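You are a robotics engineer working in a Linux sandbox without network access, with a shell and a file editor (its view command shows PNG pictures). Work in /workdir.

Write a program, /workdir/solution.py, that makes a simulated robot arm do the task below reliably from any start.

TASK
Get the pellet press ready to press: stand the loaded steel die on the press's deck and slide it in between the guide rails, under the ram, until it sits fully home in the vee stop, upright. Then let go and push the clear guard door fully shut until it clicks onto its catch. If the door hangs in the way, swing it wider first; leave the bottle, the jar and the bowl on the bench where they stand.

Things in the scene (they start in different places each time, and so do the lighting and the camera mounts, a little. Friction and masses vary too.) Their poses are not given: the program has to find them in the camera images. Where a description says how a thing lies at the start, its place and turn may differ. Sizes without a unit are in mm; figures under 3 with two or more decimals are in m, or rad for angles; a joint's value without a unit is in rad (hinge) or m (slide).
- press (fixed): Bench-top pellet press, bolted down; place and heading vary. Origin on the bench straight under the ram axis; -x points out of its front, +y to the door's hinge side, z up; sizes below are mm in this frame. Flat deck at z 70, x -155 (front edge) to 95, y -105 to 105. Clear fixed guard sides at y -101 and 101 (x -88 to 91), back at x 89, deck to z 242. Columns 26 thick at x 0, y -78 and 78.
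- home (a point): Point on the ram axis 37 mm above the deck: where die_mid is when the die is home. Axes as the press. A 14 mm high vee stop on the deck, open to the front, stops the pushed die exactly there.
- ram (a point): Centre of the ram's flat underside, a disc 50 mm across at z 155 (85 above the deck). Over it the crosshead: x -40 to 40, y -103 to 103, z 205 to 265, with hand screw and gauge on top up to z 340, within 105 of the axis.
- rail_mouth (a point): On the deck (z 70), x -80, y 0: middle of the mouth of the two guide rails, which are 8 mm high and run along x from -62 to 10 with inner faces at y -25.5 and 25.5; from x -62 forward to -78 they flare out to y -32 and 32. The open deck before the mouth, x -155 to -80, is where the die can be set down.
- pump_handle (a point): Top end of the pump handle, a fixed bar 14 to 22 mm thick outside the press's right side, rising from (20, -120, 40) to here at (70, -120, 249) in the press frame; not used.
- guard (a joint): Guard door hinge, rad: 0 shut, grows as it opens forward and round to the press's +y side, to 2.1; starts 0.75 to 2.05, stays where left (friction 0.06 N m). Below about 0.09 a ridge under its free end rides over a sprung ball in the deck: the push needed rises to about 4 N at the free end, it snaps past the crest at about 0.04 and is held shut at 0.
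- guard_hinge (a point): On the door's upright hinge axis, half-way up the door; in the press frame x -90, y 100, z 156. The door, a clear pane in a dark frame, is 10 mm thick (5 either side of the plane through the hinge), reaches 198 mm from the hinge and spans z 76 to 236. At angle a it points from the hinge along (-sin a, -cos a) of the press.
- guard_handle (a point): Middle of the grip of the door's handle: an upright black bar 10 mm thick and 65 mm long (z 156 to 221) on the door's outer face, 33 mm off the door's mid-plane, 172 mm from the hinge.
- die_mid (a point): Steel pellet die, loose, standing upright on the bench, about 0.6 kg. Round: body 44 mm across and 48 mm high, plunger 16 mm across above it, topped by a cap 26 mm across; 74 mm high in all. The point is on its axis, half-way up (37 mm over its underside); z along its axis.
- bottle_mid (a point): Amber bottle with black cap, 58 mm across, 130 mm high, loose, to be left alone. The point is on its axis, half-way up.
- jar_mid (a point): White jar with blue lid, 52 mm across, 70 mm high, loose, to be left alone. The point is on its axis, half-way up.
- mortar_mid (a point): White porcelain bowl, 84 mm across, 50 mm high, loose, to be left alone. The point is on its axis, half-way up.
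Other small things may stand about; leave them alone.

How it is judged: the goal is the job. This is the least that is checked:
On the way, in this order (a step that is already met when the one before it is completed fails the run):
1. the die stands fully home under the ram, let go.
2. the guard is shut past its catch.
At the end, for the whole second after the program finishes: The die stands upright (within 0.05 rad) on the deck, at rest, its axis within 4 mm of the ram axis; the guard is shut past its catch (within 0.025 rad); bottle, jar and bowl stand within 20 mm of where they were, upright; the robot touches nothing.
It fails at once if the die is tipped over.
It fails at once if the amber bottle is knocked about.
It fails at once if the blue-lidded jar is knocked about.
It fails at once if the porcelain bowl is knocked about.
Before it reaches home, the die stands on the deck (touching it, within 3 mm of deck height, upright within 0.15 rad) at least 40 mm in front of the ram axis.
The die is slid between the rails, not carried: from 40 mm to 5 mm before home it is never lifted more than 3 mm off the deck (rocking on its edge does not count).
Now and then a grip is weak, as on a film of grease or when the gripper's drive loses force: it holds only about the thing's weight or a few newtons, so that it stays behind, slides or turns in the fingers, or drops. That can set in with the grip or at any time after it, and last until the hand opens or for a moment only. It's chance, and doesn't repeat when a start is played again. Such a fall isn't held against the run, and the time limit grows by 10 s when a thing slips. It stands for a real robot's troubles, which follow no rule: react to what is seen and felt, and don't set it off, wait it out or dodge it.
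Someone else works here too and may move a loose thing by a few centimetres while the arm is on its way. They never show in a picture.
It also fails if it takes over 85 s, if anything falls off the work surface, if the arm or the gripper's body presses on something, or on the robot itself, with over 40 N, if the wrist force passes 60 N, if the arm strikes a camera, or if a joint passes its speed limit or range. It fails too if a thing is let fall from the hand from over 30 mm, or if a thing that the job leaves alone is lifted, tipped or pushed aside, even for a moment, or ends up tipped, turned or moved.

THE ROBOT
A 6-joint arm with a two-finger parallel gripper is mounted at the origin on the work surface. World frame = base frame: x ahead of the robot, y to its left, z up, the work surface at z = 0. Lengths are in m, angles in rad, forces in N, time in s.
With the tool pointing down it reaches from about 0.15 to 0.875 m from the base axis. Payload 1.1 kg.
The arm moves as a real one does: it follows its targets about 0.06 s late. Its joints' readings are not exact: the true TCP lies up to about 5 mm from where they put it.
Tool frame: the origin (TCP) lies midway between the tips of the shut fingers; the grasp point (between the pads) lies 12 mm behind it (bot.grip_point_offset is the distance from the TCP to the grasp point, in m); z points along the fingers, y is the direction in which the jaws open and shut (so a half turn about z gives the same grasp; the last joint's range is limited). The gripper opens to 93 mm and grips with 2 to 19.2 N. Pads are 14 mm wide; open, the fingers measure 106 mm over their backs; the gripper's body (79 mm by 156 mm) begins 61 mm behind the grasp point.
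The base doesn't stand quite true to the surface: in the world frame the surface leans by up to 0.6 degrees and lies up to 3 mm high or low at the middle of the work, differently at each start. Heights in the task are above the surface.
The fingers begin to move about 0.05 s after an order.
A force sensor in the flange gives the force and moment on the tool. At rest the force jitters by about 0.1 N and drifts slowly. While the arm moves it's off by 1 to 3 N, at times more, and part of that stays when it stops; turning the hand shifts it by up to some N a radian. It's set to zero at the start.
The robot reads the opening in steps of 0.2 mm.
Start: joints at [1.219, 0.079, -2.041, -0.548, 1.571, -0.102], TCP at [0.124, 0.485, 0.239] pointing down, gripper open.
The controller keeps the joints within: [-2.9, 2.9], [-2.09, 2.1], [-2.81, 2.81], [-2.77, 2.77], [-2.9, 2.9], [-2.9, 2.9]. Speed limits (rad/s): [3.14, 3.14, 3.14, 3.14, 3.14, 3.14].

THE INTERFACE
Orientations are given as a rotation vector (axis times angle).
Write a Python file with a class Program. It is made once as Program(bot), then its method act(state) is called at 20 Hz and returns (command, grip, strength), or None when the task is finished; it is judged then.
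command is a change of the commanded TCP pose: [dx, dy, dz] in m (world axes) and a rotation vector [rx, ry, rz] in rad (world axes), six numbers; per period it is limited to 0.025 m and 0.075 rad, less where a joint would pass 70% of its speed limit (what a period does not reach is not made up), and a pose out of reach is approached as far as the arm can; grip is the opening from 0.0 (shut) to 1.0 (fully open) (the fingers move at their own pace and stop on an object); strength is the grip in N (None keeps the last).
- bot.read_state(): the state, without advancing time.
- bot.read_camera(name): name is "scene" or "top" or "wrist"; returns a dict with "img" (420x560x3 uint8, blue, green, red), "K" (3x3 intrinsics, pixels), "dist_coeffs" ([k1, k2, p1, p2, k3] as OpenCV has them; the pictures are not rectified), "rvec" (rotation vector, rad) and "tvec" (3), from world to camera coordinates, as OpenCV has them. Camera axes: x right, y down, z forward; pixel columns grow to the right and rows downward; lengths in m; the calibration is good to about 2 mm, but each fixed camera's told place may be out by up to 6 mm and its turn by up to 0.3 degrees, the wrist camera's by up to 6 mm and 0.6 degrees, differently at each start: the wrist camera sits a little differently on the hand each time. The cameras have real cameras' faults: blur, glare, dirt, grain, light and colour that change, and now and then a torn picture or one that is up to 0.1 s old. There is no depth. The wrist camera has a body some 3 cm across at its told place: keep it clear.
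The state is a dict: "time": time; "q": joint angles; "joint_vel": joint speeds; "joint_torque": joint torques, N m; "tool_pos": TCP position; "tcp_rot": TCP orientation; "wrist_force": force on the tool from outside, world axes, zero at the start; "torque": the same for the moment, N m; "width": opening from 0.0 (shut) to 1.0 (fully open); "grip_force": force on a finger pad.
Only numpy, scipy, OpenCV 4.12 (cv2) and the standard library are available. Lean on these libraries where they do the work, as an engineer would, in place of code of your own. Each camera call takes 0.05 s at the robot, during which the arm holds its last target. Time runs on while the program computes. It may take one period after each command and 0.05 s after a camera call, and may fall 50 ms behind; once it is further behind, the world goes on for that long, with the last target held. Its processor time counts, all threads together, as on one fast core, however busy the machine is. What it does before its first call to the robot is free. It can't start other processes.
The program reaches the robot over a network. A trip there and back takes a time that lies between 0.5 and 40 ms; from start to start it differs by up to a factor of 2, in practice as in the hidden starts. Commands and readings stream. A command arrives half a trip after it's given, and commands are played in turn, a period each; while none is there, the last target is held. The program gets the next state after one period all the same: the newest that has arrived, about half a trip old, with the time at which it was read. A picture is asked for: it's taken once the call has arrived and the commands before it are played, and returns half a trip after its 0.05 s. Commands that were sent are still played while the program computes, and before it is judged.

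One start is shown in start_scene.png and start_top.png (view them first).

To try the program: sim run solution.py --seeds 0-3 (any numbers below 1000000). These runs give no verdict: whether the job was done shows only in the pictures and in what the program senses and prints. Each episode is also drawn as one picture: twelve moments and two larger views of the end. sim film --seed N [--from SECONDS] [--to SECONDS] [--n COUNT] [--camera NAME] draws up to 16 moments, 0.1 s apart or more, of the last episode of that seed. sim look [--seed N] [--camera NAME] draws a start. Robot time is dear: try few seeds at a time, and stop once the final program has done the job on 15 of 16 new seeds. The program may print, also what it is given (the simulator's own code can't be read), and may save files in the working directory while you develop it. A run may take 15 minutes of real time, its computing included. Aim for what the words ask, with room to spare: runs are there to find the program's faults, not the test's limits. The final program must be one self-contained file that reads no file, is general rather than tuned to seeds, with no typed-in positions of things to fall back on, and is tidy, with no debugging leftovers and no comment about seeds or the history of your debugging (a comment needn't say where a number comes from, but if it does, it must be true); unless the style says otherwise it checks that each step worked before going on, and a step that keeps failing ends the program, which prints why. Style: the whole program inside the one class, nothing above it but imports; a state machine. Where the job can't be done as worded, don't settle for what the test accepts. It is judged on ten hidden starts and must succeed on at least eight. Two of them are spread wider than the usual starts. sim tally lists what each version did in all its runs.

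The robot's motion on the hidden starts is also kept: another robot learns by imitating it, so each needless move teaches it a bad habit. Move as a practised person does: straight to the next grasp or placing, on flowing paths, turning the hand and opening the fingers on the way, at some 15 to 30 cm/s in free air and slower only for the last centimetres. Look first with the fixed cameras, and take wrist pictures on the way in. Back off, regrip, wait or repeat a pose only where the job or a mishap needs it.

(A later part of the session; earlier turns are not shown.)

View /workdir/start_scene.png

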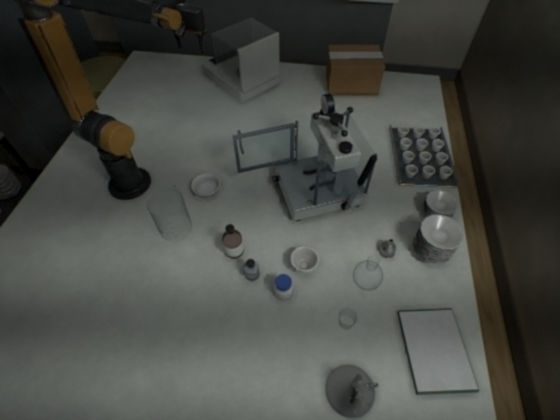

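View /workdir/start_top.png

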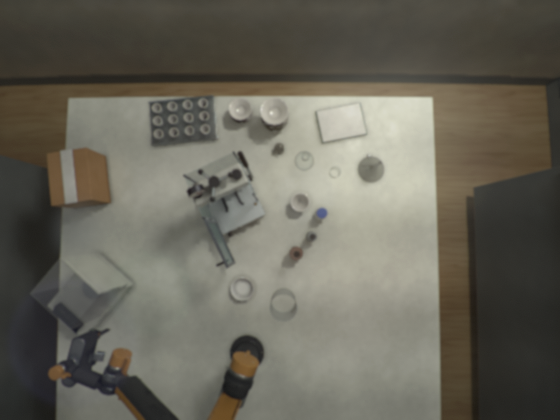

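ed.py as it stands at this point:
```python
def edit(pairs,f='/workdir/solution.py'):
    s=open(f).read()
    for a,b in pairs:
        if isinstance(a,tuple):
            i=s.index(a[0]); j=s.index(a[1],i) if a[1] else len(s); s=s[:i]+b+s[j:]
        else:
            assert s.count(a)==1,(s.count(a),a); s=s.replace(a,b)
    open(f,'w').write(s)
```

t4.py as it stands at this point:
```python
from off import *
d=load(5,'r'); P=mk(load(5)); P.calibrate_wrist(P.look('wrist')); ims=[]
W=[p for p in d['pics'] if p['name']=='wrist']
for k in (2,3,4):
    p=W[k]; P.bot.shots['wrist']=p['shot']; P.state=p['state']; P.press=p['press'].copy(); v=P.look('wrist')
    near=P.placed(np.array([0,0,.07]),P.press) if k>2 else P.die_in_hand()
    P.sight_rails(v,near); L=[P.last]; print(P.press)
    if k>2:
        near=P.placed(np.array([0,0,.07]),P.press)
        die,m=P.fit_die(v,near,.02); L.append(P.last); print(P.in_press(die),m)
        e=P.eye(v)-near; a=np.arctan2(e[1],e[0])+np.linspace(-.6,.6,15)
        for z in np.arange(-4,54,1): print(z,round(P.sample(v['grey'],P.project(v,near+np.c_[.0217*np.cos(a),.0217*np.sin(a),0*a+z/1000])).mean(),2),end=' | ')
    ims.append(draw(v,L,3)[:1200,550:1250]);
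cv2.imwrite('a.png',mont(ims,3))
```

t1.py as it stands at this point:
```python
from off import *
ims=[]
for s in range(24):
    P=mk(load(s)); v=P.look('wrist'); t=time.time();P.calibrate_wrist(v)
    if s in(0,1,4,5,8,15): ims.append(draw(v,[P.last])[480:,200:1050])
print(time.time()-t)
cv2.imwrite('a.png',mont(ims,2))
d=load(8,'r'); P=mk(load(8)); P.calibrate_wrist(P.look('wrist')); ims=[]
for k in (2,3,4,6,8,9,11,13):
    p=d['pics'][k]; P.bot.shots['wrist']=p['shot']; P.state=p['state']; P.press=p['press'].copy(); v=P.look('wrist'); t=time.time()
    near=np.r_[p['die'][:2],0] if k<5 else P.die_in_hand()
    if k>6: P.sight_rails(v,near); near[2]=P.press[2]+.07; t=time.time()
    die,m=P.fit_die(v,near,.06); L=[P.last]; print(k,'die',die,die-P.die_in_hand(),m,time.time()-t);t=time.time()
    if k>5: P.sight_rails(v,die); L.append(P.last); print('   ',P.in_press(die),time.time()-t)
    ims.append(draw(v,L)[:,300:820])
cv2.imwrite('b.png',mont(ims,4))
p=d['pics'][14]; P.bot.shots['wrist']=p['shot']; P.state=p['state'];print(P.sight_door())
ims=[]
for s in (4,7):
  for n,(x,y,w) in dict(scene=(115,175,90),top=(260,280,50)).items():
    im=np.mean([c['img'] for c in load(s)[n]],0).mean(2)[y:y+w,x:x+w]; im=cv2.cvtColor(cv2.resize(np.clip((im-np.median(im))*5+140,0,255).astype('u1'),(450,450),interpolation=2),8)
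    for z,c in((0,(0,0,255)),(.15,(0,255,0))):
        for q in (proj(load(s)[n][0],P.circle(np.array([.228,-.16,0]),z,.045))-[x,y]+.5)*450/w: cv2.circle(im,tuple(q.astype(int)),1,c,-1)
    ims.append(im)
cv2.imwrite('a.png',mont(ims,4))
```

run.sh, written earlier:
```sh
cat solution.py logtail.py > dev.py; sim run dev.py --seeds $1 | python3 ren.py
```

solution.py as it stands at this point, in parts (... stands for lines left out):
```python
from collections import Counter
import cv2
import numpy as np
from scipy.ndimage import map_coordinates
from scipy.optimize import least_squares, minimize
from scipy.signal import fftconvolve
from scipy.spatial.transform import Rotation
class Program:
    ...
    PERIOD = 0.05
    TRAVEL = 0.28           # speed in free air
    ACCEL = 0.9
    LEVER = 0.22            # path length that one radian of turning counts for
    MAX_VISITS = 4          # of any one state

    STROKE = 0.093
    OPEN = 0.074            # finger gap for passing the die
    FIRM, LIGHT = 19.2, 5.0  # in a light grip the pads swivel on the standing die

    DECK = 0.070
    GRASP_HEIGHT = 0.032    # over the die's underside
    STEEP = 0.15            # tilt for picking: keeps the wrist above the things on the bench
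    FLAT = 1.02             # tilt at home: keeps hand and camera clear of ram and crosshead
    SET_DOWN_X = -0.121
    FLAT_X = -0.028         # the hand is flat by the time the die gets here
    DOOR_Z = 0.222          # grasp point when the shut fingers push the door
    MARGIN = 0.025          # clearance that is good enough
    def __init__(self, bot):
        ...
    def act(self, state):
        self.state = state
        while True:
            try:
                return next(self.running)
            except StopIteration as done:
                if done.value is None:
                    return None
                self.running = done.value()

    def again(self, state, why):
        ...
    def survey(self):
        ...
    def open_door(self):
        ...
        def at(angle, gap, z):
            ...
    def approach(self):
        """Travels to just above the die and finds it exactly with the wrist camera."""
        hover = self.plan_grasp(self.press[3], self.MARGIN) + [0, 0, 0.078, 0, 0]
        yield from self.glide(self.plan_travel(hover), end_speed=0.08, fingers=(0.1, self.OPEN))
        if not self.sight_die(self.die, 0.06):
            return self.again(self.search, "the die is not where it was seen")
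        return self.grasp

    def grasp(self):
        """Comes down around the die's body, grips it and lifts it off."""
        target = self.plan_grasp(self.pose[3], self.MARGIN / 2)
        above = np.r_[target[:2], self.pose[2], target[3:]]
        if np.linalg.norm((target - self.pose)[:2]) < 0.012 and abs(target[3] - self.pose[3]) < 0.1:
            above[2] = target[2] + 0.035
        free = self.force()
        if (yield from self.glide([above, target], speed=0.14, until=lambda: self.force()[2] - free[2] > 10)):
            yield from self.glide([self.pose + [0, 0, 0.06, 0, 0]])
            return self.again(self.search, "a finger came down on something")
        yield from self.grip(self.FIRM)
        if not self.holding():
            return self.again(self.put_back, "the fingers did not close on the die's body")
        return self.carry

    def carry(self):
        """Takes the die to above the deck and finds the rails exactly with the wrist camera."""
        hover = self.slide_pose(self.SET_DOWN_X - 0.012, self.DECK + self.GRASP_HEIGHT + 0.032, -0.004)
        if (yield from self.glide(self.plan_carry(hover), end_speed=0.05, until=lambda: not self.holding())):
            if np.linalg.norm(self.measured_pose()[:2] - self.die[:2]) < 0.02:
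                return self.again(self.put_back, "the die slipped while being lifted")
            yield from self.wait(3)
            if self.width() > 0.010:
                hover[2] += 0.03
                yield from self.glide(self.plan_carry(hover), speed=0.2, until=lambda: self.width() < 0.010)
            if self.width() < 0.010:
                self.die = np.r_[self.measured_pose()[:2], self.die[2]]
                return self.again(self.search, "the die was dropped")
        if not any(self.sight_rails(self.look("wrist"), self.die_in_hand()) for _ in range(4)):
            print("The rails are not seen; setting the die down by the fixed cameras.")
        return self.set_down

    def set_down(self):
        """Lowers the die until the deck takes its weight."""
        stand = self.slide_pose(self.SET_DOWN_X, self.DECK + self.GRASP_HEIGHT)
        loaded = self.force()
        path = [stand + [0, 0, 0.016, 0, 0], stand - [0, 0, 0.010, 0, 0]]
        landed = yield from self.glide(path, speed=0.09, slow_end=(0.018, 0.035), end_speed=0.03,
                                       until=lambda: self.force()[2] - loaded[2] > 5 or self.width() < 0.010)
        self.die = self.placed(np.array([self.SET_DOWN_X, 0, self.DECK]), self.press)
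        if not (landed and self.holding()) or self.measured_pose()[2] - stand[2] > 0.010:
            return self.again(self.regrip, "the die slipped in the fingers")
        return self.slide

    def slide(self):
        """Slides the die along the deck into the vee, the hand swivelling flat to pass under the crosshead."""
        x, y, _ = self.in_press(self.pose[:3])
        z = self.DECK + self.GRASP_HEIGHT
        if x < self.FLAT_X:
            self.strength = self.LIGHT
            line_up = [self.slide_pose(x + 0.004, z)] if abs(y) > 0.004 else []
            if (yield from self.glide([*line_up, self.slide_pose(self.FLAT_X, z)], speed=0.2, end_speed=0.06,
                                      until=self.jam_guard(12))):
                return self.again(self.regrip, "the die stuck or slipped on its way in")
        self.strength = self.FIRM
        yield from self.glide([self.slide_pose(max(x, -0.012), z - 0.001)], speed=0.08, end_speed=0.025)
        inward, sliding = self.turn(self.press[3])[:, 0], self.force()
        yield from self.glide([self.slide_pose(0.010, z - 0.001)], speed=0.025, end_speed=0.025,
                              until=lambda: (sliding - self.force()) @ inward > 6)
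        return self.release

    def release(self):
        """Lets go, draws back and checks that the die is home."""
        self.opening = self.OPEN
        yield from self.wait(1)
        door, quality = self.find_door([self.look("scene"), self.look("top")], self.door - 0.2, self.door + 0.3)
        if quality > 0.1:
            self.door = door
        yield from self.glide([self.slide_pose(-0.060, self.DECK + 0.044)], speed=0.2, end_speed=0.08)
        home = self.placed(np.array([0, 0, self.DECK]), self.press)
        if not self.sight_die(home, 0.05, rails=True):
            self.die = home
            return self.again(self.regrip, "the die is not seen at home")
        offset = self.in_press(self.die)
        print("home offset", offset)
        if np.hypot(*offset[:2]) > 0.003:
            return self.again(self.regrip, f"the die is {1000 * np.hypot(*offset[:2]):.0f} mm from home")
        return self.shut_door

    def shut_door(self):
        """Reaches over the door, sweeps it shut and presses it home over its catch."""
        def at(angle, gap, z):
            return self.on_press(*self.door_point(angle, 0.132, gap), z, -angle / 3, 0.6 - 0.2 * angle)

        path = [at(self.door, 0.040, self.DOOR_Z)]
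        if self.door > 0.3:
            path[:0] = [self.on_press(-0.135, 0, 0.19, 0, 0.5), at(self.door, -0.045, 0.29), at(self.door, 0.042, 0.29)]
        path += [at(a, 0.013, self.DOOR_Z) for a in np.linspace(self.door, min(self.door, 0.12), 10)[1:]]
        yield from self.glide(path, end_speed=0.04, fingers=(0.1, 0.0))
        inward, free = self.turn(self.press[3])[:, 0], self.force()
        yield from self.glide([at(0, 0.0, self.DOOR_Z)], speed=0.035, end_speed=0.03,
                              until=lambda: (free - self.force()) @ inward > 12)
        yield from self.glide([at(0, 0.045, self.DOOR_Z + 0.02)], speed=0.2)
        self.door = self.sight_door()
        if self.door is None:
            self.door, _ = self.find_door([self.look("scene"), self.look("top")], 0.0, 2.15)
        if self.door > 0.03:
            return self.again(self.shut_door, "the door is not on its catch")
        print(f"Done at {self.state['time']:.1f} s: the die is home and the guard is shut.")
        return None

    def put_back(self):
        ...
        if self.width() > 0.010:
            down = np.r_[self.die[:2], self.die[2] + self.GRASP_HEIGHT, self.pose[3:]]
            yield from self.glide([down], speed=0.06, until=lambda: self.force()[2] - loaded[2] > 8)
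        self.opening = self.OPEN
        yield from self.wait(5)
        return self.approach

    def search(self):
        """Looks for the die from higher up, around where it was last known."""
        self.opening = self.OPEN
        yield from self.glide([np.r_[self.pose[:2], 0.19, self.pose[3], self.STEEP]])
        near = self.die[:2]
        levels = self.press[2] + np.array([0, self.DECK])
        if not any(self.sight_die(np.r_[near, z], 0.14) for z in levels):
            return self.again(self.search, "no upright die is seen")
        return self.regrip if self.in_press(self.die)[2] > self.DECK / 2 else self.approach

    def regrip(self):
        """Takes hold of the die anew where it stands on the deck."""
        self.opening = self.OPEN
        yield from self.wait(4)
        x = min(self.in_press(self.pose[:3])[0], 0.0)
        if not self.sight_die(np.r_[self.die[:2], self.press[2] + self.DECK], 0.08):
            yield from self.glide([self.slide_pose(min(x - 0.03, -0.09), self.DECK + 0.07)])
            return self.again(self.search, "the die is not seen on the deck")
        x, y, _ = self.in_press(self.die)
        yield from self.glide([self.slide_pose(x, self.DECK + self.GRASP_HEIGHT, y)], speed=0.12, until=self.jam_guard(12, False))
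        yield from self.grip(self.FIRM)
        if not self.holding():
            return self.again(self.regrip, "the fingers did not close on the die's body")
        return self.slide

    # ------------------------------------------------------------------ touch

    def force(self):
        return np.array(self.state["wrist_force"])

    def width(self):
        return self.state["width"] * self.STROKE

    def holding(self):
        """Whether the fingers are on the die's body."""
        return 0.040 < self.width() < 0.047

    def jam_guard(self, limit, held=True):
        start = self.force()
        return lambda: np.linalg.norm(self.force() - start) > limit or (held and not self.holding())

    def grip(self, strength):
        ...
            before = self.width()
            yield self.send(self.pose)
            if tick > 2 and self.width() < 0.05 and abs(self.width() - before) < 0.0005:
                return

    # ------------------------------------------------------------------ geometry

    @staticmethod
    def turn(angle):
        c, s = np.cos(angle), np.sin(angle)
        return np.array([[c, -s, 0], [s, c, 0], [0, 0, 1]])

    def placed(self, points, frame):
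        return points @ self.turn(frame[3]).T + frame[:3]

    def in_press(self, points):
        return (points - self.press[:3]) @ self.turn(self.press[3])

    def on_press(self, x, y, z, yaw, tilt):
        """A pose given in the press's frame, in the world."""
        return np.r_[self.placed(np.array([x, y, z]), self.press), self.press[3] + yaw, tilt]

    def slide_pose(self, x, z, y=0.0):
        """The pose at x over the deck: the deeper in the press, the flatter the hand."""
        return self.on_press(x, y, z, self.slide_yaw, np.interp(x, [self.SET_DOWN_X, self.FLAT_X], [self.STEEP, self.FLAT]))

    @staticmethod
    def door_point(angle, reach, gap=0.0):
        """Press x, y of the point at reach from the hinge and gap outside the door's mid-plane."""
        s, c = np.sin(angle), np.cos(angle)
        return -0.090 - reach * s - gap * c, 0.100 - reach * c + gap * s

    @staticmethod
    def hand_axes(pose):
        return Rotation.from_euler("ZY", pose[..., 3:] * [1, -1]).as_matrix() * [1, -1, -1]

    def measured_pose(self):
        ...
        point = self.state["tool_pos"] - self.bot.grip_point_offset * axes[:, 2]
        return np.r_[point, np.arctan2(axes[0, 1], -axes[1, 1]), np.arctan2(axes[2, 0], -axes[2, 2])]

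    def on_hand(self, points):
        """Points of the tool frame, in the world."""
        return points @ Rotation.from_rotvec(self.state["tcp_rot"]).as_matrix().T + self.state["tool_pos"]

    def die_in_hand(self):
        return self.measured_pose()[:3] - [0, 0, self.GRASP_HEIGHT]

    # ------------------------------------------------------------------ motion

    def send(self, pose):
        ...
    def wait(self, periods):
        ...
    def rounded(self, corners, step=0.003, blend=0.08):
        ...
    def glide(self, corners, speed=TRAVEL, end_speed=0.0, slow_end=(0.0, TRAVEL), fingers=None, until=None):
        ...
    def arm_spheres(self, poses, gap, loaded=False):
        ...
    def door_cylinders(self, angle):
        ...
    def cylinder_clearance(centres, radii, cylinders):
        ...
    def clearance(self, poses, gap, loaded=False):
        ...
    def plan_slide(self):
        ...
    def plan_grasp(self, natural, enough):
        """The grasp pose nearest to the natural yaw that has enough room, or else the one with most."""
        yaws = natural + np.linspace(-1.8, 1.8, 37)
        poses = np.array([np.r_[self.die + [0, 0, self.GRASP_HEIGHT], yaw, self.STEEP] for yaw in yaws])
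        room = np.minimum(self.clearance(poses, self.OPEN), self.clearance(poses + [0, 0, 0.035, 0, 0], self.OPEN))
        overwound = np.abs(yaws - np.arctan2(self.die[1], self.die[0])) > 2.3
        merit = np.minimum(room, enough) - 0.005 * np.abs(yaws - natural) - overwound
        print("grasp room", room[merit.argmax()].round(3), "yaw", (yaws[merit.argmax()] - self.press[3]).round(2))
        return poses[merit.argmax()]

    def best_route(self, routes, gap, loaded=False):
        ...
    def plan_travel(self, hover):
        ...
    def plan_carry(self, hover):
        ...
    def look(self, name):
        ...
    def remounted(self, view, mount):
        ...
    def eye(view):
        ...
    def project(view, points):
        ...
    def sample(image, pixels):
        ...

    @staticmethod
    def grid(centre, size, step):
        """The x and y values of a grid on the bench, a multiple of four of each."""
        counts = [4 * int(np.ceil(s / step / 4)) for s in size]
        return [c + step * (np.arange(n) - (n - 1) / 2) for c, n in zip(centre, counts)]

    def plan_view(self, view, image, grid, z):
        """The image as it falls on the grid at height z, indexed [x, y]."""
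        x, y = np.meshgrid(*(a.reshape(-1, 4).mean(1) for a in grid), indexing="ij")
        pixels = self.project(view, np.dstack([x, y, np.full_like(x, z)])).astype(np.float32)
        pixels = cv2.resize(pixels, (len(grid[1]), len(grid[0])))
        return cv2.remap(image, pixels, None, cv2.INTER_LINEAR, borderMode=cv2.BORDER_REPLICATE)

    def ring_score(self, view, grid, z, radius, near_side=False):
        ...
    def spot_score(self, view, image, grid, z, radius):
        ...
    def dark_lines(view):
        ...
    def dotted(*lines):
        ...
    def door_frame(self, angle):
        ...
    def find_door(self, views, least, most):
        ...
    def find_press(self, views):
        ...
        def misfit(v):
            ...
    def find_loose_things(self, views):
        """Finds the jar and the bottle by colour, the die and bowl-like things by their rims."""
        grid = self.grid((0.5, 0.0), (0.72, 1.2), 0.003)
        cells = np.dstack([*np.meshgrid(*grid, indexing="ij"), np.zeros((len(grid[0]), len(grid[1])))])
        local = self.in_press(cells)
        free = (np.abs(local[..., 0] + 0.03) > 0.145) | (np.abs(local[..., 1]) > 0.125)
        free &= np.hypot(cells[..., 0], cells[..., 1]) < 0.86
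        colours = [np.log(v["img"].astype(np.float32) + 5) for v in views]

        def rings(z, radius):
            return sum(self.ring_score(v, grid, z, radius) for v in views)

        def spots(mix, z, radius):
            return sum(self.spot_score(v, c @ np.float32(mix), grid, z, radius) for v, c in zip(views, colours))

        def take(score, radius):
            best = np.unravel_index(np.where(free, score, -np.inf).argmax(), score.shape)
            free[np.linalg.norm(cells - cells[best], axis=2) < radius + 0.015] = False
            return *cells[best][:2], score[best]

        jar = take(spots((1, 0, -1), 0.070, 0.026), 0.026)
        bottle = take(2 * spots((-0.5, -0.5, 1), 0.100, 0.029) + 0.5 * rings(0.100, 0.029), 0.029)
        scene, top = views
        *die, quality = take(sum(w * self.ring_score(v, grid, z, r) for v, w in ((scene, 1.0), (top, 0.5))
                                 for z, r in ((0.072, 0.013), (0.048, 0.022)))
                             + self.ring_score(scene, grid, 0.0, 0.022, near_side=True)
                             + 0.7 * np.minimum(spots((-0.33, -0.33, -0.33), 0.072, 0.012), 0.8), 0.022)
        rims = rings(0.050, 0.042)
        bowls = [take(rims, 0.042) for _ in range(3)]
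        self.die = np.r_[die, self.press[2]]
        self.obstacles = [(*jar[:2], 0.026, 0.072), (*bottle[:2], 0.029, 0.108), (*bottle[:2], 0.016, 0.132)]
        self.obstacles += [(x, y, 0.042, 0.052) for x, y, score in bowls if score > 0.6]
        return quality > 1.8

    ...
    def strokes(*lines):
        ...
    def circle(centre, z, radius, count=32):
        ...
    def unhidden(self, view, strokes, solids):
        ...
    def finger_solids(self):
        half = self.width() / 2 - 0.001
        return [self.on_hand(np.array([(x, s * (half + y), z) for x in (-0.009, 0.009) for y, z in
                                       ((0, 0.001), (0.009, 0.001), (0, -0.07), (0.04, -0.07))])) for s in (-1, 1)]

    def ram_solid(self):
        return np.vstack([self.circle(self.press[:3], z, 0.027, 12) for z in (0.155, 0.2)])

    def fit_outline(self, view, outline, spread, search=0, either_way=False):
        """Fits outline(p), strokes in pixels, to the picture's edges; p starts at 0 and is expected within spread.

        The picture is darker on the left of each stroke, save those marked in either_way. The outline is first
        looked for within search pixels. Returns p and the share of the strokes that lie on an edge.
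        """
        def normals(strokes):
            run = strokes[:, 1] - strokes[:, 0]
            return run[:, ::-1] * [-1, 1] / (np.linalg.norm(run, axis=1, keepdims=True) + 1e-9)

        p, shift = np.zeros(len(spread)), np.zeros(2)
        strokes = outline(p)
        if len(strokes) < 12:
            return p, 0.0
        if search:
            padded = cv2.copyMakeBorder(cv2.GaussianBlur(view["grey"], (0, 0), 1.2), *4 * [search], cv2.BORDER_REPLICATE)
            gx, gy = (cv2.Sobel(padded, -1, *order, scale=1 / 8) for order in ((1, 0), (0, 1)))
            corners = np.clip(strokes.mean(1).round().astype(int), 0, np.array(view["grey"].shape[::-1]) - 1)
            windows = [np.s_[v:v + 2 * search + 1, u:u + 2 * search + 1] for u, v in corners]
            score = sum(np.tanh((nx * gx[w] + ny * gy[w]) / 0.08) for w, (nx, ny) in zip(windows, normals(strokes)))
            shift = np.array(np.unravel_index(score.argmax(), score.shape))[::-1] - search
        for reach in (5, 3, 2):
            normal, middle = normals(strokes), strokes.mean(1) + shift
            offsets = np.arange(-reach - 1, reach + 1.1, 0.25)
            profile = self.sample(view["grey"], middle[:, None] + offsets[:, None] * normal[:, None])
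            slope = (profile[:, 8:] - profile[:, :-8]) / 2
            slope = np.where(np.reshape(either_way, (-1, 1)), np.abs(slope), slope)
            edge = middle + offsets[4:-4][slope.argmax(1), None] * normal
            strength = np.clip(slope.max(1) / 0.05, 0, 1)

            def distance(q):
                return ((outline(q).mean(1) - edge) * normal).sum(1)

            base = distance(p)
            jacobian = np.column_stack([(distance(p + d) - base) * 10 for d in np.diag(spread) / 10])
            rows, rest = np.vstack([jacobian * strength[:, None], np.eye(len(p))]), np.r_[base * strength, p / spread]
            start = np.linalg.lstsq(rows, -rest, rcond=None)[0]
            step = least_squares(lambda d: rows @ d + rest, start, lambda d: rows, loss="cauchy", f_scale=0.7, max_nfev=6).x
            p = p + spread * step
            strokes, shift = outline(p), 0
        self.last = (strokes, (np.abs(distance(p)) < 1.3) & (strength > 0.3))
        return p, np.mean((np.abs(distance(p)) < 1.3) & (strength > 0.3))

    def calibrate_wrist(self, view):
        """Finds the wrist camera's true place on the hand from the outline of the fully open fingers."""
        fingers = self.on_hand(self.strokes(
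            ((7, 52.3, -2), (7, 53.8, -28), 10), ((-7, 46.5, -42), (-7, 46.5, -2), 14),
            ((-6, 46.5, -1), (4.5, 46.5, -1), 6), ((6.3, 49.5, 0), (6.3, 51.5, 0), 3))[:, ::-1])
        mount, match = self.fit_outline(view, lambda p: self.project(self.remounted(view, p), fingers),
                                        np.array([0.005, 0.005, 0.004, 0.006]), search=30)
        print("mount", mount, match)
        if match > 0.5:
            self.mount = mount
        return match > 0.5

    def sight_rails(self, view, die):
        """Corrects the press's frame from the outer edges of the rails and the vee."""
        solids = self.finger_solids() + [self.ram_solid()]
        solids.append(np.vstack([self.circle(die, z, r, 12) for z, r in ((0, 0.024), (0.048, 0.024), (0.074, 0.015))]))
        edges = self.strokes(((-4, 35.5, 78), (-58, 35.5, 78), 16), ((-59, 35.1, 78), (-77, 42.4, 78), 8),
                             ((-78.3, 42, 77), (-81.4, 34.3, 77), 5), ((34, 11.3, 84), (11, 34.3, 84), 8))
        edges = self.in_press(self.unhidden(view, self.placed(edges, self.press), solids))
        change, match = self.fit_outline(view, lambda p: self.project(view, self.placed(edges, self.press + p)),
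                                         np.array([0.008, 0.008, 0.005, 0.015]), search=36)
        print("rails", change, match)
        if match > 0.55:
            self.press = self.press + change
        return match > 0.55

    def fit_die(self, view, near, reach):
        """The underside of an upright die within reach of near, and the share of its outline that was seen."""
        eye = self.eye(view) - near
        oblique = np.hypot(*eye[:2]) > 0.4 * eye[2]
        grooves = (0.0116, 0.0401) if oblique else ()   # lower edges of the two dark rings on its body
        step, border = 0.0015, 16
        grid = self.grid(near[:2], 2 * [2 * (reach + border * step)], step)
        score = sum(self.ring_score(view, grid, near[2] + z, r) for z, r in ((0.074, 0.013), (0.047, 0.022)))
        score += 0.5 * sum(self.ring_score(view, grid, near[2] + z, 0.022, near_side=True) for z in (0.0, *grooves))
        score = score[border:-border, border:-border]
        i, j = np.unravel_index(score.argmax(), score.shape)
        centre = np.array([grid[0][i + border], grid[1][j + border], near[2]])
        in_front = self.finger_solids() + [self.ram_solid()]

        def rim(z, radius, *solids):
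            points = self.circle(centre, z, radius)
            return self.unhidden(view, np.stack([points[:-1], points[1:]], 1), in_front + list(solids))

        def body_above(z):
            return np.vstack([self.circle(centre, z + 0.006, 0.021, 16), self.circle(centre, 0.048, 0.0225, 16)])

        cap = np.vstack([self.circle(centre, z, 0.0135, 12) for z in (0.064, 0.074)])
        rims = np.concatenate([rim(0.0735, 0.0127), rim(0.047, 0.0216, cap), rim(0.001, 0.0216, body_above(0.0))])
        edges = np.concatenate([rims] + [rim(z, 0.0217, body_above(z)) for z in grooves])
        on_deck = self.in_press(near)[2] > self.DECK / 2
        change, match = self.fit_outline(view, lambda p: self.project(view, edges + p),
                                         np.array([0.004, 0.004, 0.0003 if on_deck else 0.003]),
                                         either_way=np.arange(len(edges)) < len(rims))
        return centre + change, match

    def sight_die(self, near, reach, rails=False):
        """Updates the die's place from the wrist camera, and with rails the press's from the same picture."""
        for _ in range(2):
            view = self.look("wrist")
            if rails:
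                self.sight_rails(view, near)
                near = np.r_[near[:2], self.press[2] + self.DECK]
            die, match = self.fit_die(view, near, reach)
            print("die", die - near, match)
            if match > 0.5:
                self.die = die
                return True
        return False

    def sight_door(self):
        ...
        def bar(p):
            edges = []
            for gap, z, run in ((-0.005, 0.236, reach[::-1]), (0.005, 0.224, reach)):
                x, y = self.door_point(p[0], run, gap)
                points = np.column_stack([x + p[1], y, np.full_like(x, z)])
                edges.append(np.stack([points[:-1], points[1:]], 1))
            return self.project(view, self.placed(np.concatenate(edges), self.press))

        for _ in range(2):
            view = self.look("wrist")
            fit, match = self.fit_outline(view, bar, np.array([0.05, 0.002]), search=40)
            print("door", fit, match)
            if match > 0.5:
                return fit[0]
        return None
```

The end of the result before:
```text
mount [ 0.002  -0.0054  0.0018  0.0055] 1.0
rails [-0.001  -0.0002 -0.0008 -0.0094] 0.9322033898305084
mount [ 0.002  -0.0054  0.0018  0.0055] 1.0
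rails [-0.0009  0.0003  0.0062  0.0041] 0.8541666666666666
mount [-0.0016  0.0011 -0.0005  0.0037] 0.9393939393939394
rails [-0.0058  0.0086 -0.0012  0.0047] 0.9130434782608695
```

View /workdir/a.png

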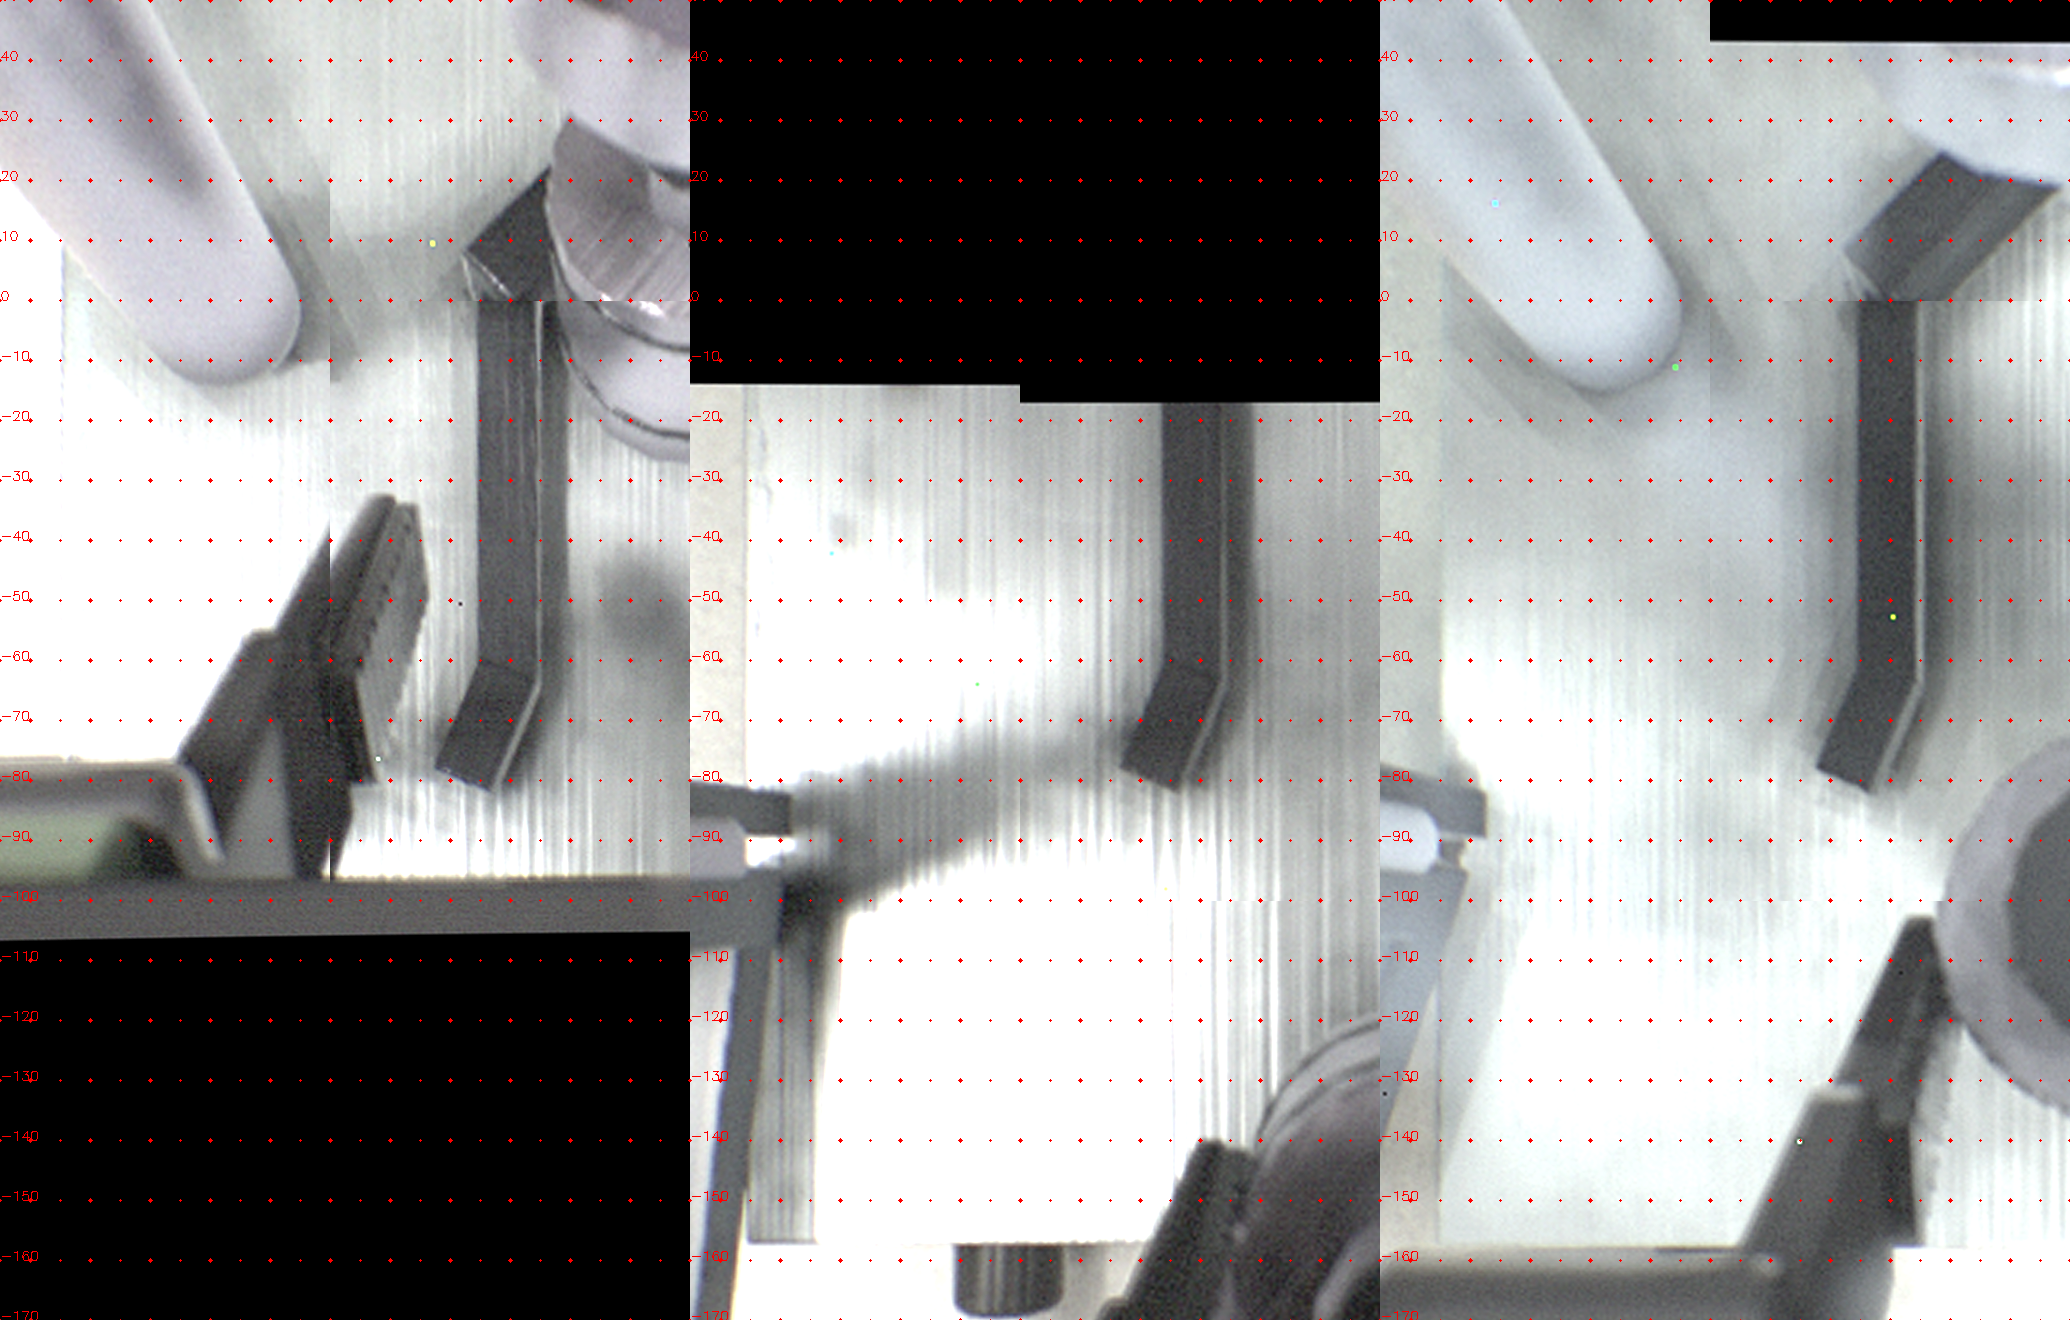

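```bash
cd /workdir; cat > e3.py <<'E'
from ed import edit
edit([
("GRASP_HEIGHT = 0.032 ","GRASP_HEIGHT = 0.035 "),
("""        self.state = state
        while True:""","""        self.state = state
        if np.linalg.norm(self.force()) > 40:
            print("Giving up: the hand ran into something.")
            return None
        while True:"""),
("""        hover = self.plan_grasp(self.press[3], self.MARGIN) + [0, 0, 0.078, 0, 0]
""","""        hover = self.plan_grasp(self.press[3], self.MARGIN)[0] + [0, 0, 0.075, 0, 0]
"""),
("""        target = self.plan_grasp(self.pose[3], self.MARGIN / 2)
""","""        target, room = self.plan_grasp(self.pose[3], self.MARGIN / 2)
        if room < -0.012:
            return self.again(self.search, "there is no room for the hand at the die")
"""),
("        return poses[merit.argmax()]","        return poses[merit.argmax()], room[merit.argmax()]"),
('''"""The grasp pose nearest to the natural yaw that has enough room, or else the one with most."""''',
 '''"""The grasp pose nearest to the natural yaw that has enough room, or else the roomiest; and its room."""'''),
("""        if not any(self.sight_rails(self.look("wrist"), self.die_in_hand()) for _ in range(4)):
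            print("The rails are not seen; setting the die down by the fixed cameras.")
        return self.set_down
""","""        self.sight_rails(self.look("wrist"), self.die_in_hand())
        return self.set_down
"""),
("and finds the rails exactly with the wrist camera.","and lines it up with the rails by the wrist camera."),
(("    def set_down","    def shut_door"),'''    def set_down(self):
        """Lowers the die until the deck takes its weight, and sights the rails once more, now from rest."""
        stand = self.slide_pose(self.SET_DOWN_X, self.DECK + self.GRASP_HEIGHT)
        loaded = self.force()
        landed = yield from self.glide([stand + [0, 0, 0.016, 0, 0], stand - [0, 0, 0.016, 0, 0]],
                                       speed=0.09, slow_end=(0.023, 0.035), end_speed=0.03,
                                       until=lambda: self.force()[2] - loaded[2] > 4 or self.width() < 0.010)
        self.die = np.r_[self.measured_pose()[:2], self.press[2] + self.DECK]
        self.strength = self.LIGHT
        yield self.send(np.r_[self.pose[:2], self.measured_pose()[2] - 0.001, self.pose[3:]])
        if not any(self.sight_rails(self.look("wrist"), self.die) for _ in range(3)):
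            print("The rails are not seen; they will have to guide the die.")
        print("height", self.in_press(self.measured_pose()[:3]))
        if not (landed and self.holding()) or self.in_press(self.pose[:3])[2] > self.DECK + self.GRASP_HEIGHT + 0.007:
            return self.again(self.regrip, "the die slipped in the fingers")
        return self.slide

    def slide(self):
        """Slides the die along the deck into the vee, the hand swivelling flat to pass under the crosshead.

        The path sinks a little, so that the arm's give keeps the die on the deck whichever way that leans.
        """
        x, y, z = self.in_press(self.pose[:3])
        z = max(z - 0.002, self.DECK + 0.030)
        if x < self.FLAT_X:
            self.strength = self.LIGHT
            line_up = [self.slide_pose(x + 0.006, z + 0.002)] if abs(y) > 0.003 else []
            if (yield from self.glide([*line_up, self.slide_pose(self.FLAT_X, z)], speed=0.2, end_speed=0.07,
                                      until=self.jam_guard(14))):
                self.die = np.r_[self.measured_pose()[:2], self.die[2]]
                return self.again(self.regrip, "the die stuck or slipped on its way in")
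        self.strength = self.FIRM
        if x < -0.011:
            yield from self.glide([self.slide_pose(-0.009, z - 0.001)], speed=0.08, end_speed=0.025)
        inward, sliding = self.turn(self.press[3])[:, 0], self.force()
        yield from self.glide([self.slide_pose(0.011, z - 0.0015)], speed=0.025, end_speed=0.025,
                              until=lambda: (sliding - self.force()) @ inward > 5)
        return self.release

    def release(self):
        """Lets go, notes where the door hangs while the fingers open, draws back and checks that the die is home."""
        self.opening = self.OPEN
        yield self.send(self.pose - np.r_[0.002 * self.turn(self.press[3])[:, 0], 0, 0])
        door, quality = self.find_door([self.look("scene"), self.look("top")], self.door - 0.2, self.door + 0.3)
        print("door now", door, self.door, quality)
        if quality > 0.15:
            self.door = door
        yield from self.glide([self.slide_pose(-0.060, self.DECK + 0.046)], speed=0.2, end_speed=0.08)
        self.die = self.placed(np.array([0, 0, self.DECK]), self.press)
        press_from_rest = self.press
        seen = self.sight_die(self.die, 0.04, rails=True)
        miss = np.hypot(*self.in_press(self.die)[:2])
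        print("home offset", self.in_press(self.die))
        self.press = press_from_rest
        if not seen or miss > 0.003:
            return self.again(self.regrip, "the die is not seen at home")
        return self.shut_door

'''),
("speed=0.035, end_speed=0.03,\n                              until=lambda: (free - self.force()) @ inward > 12)","speed=0.03, end_speed=0.03,\n                              until=lambda: (free - self.force()) @ inward > 11)"),
(("    def search(self)","    # ------------------------------------------------------------------ touch"),'''    def search(self):
        """Looks for the die from higher up, around where it was last known, on the bench and on the deck."""
        self.opening = self.OPEN
        x, y, _ = self.in_press(self.pose[:3])
        if x > -0.15 and abs(y) < 0.1:
            yield from self.glide([self.slide_pose(-0.15, 0.19, min(y, 0.0))])
        else:
            yield from self.glide([np.r_[self.pose[:2], max(self.pose[2], 0.19), self.pose[3:]]])
        yield from self.wait(2)
        near = self.die[:2]
        if self.sight_die(np.r_[near, self.press[2]], 0.14):
            return self.approach
        if self.sight_die(np.r_[near, self.press[2] + self.DECK], 0.14):
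            return self.regrip
        return self.again(self.search, "no upright die is seen")

    def regrip(self):
        """Takes hold of the die anew where it stands on the deck."""
        self.opening = self.OPEN
        yield from self.wait(3)
        x, y, z = self.in_press(self.pose[:3])
        if x > -0.05:
            x, z = -0.060, self.DECK + 0.046
            yield from self.glide([self.slide_pose(x, z, y)], speed=0.2)
        if not self.sight_die(self.die, 0.07, rails=True):
            return self.again(self.search, "the die is not seen on the deck")
        die_x, die_y, _ = self.in_press(self.die)
        path = [self.slide_pose(die_x, self.DECK + self.GRASP_HEIGHT, die_y)]
        if abs(die_y - y) > 0.008 or z > self.DECK + 0.1:
            path.insert(0, self.slide_pose(min(x, die_x), min(z, self.DECK + 0.1), die_y))
        yield from self.glide(path, speed=0.15, until=self.jam_guard(12, held=False))
        yield from self.grip(self.LIGHT)
        if not self.holding():
            return self.again(self.regrip, "the fingers did not close on the die's body")
        return self.slide

'''),
("""            score = sum(np.tanh((nx * gx[w] + ny * gy[w]) / 0.08) for w, (nx, ny) in zip(windows, normals(strokes)))
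""","""            score = sum(np.tanh((nx * gx[w] + ny * gy[w]) / 0.08)
                        for w, (nx, ny), unsure in zip(windows, normals(strokes), either_way) if not unsure)
"""),
("""        if len(strokes) < 12:
            return p, 0.0
""","""        either_way = np.arange(len(strokes)) < either_way
        if len(strokes) < 20 or search and either_way.all():
            return p, 0.0
"""),
("either_way=False):","either_way=0):"),
("save those marked in either_way.","save the first either_way ones."),
("np.reshape(either_way, (-1, 1))","either_way[:, None]"),
("either_way=np.arange(len(edges)) < len(rims))","either_way=len(rims))"),
(("        \"\"\"Corrects the press's frame from","        print(\"rails\""),'''        """Corrects the press's frame from the edges of the deck, the rails and the vee."""
        solids = self.finger_solids() + [self.ram_solid()]
        solids.append(np.vstack([self.circle(die, z, r, 12) for z, r in ((0, 0.024), (0.048, 0.024), (0.074, 0.015))]))
        deck = self.strokes(((-155, 30, 70), (-155, 100, 70), 7), ((-150, 105, 70), (-100, 105, 70), 4), ((-75, 105, 70), (-20, 105, 70), 7))
        rails = self.strokes(((-4, 35.5, 78), (-56, 35.5, 78), 14), ((-58, 35.5, 78), (-75, 42.5, 78), 8),
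                             ((-76, 42, 77), (-79.1, 34.3, 77), 5), ((36.3, 11.3, 84), (13.3, 34.3, 84), 8))
        deck, rails = (self.in_press(self.unhidden(view, self.placed(s, self.press), solids)) for s in (deck, rails))
        edges = np.concatenate([deck, rails])
        change, match = self.fit_outline(view, lambda p: self.project(view, self.placed(edges, self.press + p)),
                                         np.array([0.008, 0.008, 0.002, 0.015]), search=40, either_way=len(deck))
'''),
("""        if match > 0.55:
            self.press = self.press + change
        return match > 0.55""","""        if match > 0.5:
            self.press = self.press + change
        return match > 0.5"""),
("""        score = score[border:-border, border:-border]
        i, j = np.unravel_index(score.argmax(), score.shape)
        centre = np.array([grid[0][i + border], grid[1][j + border], near[2]])
""","""        score = np.where(self.can_stand(self.cells(grid, near[2])), score, 0)[border:-border, border:-border]
        i, j = np.unravel_index(score.argmax(), score.shape)
        centre = np.array([grid[0][i + border], grid[1][j + border], near[2]])
        print("ring", score.max())
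        if score.max() < 0.6:
            return centre, 0.0
"""),
("""        for _ in range(2):
            view = self.look("wrist")
            if rails:
                self.sight_rails(view, near)
                near = np.r_[near[:2], self.press[2] + self.DECK]
            die, match = self.fit_die(view, near, reach)
            print("die", die - near, match)
            if match > 0.5:
                self.die = die
                return True
""","""        for last_try in (False, True):
            view = self.look("wrist")
            if rails:
                self.sight_rails(view, near)
                near = np.r_[near[:2], self.press[2] + self.DECK]
            die, match = self.fit_die(view, near, reach)
            print("die", die - near, match)
            # An old picture from the way down shows the die too far below.
            if match > 0.45 and (last_try or abs(die[2] - near[2]) < 0.007):
                self.die = die
                return True
"""),
("np.array([0.05, 0.002])","np.array([0.05, 0.004])"),
("""    def die_in_hand""",'''    def can_stand(self, points):
        """Where the die's underside could be: on the bench clear of the press, on the open deck or between the rails."""
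        x, y, z = np.moveaxis(self.in_press(points), -1, 0)
        on_deck = (x > -0.155) & (x < 0.008) & (np.abs(y) < np.where(x > -0.06, 0.009, 0.08))
        return np.where(z > self.DECK / 2, on_deck, (np.abs(x + 0.03) > 0.145) | (np.abs(y) > 0.125))

    def die_in_hand'''),
("""    def plan_view""",'''    @staticmethod
    def cells(grid, z):
        x, y = np.meshgrid(*grid, indexing="ij")
        return np.dstack([x, y, np.full_like(x, z)])

    def plan_view'''),
("""        x, y = np.meshgrid(*(a.reshape(-1, 4).mean(1) for a in grid), indexing="ij")
        pixels = self.project(view, np.dstack([x, y, np.full_like(x, z)])).astype(np.float32)
""","""        pixels = self.project(view, self.cells([a.reshape(-1, 4).mean(1) for a in grid], z)).astype(np.float32)
"""),
(("        cells = np.dstack([*np.meshgrid","        colours ="),"""        cells = self.cells(grid, 0.0)
        free = self.can_stand(cells) & (np.linalg.norm(cells, axis=2) < 0.86)
"""),
])
E
python3 e3.py; sed -i 's/for z in np.arange(-4,54.*/pass/' t4.py; python3 t4.py;  python3 t1.py | tail -n +26; sh run.sh 5,8 
```

```text
mount [ 0.002  -0.0054  0.0018  0.0055] 1.0
rails [-0.0028  0.0012 -0.0014  0.0018] 0.7972972972972973
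[ 0.6869  0.1045 -0.0027  0.1331]
rails [-0.001   0.     -0.0037  0.0086] 0.6615384615384615
[0.6879 0.1036 0.0013 0.1439]
ring 1.0013425
[-0.0033  0.0001  0.07  ] 0.6363636363636364
rails [-0.0033 -0.0006 -0.001  -0.0105] 1.0
[ 0.6869  0.1036 -0.0023  0.1312]
ring 1.13012
[-0.0011 -0.0003  0.0701] 0.6307692307692307
mount [-0.0016  0.0011 -0.0005  0.0037] 0.9393939393939394
ring 2.0604968
2 die [ 0.4405 -0.3911 -0.0002] [ 0.0532  0.022  -0.1026] 0.7534246575342466 0.03234720230102539
ring 2.0875504
3 die [ 0.4406 -0.3913  0.0003] [ 0.0294  0.0202 -0.0523] 0.7230769230769231 0.022480249404907227
ring 1.6463006
4 die [ 0.4467 -0.3965 -0.0022] [0.0088 0.0133 0.0011] 0.7 0.026444196701049805
ring 1.790684
6 die [0.5715 0.0754 0.0941] [0.0099 0.0037 0.0001] 0.7777777777777778 0.026778221130371094
rails [-0.008   0.0078 -0.0018  0.0039] 0.8588235294117647
    [-0.1012 -0.0085  0.0996] 0.024672746658325195
rails [-0.0079  0.0076 -0.0013  0.0006] 0.8734177215189873
ring 1.8003675
8 die [0.574  0.0755 0.0671] [0.009  0.0034 0.0012] 0.8035714285714286 0.03128170967102051
rails [0.     0.     0.0004 0.0002] 0.891566265060241
    [-0.0989 -0.0095  0.0717] 0.021200895309448242
rails [-0.0078  0.0073 -0.0001  0.0014] 0.7710843373493976
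ring 1.8455033
9 die [0.5729 0.0749 0.0684] [0.0092 0.0033 0.0028] 0.8279569892473119 0.03996610641479492
rails [ 0.     -0.     -0.0001 -0.0016] 0.8852459016393442
    [-0.1001 -0.0095  0.0723] 0.02007436752319336
rails [-0.0073  0.0073 -0.0001  0.0026] 0.74
ring 1.5523707
11 die [0.6072 0.0912 0.0697] [0.0125 0.0045 0.0014] 0.35106382978723405 0.036127328872680664
rails [ 0.0001  0.0001 -0.0001  0.0007] 0.84375
    [-0.0628 -0.0058  0.0737] 0.01804375648498535
rails [-0.0076  0.0073 -0.0005 -0.0077] 0.8235294117647058
ring 1.8014724
13 die [0.6023 0.0945 0.0697] [-0.0075  0.0067 -0.0018] 0.6555555555555556 0.03378438949584961
rails [-0.0001 -0.      0.0001  0.0003] 0.9122807017543859
    [-0.0658 -0.0017  0.0739] 0.017981529235839844
door [-0.0092  0.0006] 0.9
-0.00920946546268891
seed 5: ran (19.47 s, 0.19 s of it while the program computed)
  peaks (forces smoothed over 0.04 s; joint_speed as a share of its limit): {'wrist_N': 20.2, 'joint_speed': 0.42}
  printed:
    mount [ 0.00194945 -0.00538695  0.00185286  0.00489278] 0.9696969696969697
    grasp room 0.025 yaw -0.4
    route 2 room 0.038
    ring 1.8634288
    die [-0.00427621  0.00527808 -0.00409148] 0.8309859154929577
    grasp room 0.018 yaw -0.4
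    route 3 room 0.026
    rails [-0.00283059  0.00116487 -0.00141469  0.00224208] 0.8378378378378378
    rails [-2.48215682e-04 -4.45067836e-04 -2.85850853e-05 -2.72344231e-03] 0.9285714285714286
    height [-0.11921113  0.00047298  0.1071994 ]
    door now 1.6988085653711666 1.6788085653711664 0.23192693
    rails [ 8.65627338e-04 -4.22531191e-04 -4.96065891e-05  1.52813042e-04] 0.9242424242424242
    ring 1.2108088
    die [ 2.89129046e-04 -6.70481247e-04  6.41406361e-05] 0.5846153846153846
    home offset [-0.00060394 -0.00017056  0.07006414]
    door [0.00034663 0.00120977] 0.7
    Done at 18.1 s: the die is home and the guard is shut.
seed 8: ran (17.09 s, 0.12 s of it while the program computed)
  peaks (forces smoothed over 0.04 s; joint_speed as a share of its limit): {'wrist_N': 27.35, 'joint_speed': 0.4}; upsets: ['die was moved 16 mm at 3.8 s']
  printed:
    mount [-0.00162996  0.00111382 -0.0003428   0.00251707] 0.9242424242424242
    grasp room 0.099 yaw 0.0
    route 0 room 0.069
    ring 1.5832546
    die [0.00242746 0.02115316 0.00053079] 0.7397260273972602
    grasp room 0.078 yaw 0.0
    route 7 room 0.023
    rails [-0.00824479  0.00760592 -0.00168905  0.00564472] 0.935064935064935
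    rails [ 5.45425650e-05 -4.51940009e-04  6.39859015e-04 -3.76504132e-03] 0.8933333333333333
    height [-1.19124541e-01 -8.24383267e-05  1.07188130e-01]
    door now 1.8814986305545864 1.8914986305545862 0.26570395
    rails [ 0.00130804  0.00033735 -0.00013319 -0.00010228] 0.9393939393939394
    ring 1.2895813
    die [ 1.27970837e-04 -1.41124457e-04  5.93748416e-05] 0.6349206349206349
    home offset [-1.27286010e-03 -3.66002150e-05  7.00593748e-02]
    door [0.00133296 0.0024546 ] 0.9
    Done at 15.7 s: the die is home and the guard is shut.
seed 5 drawn, picture: /workdir/pics/film_28_5.png
seed 8 drawn, picture: /workdir/pics/film_28_8.png
2 run
```

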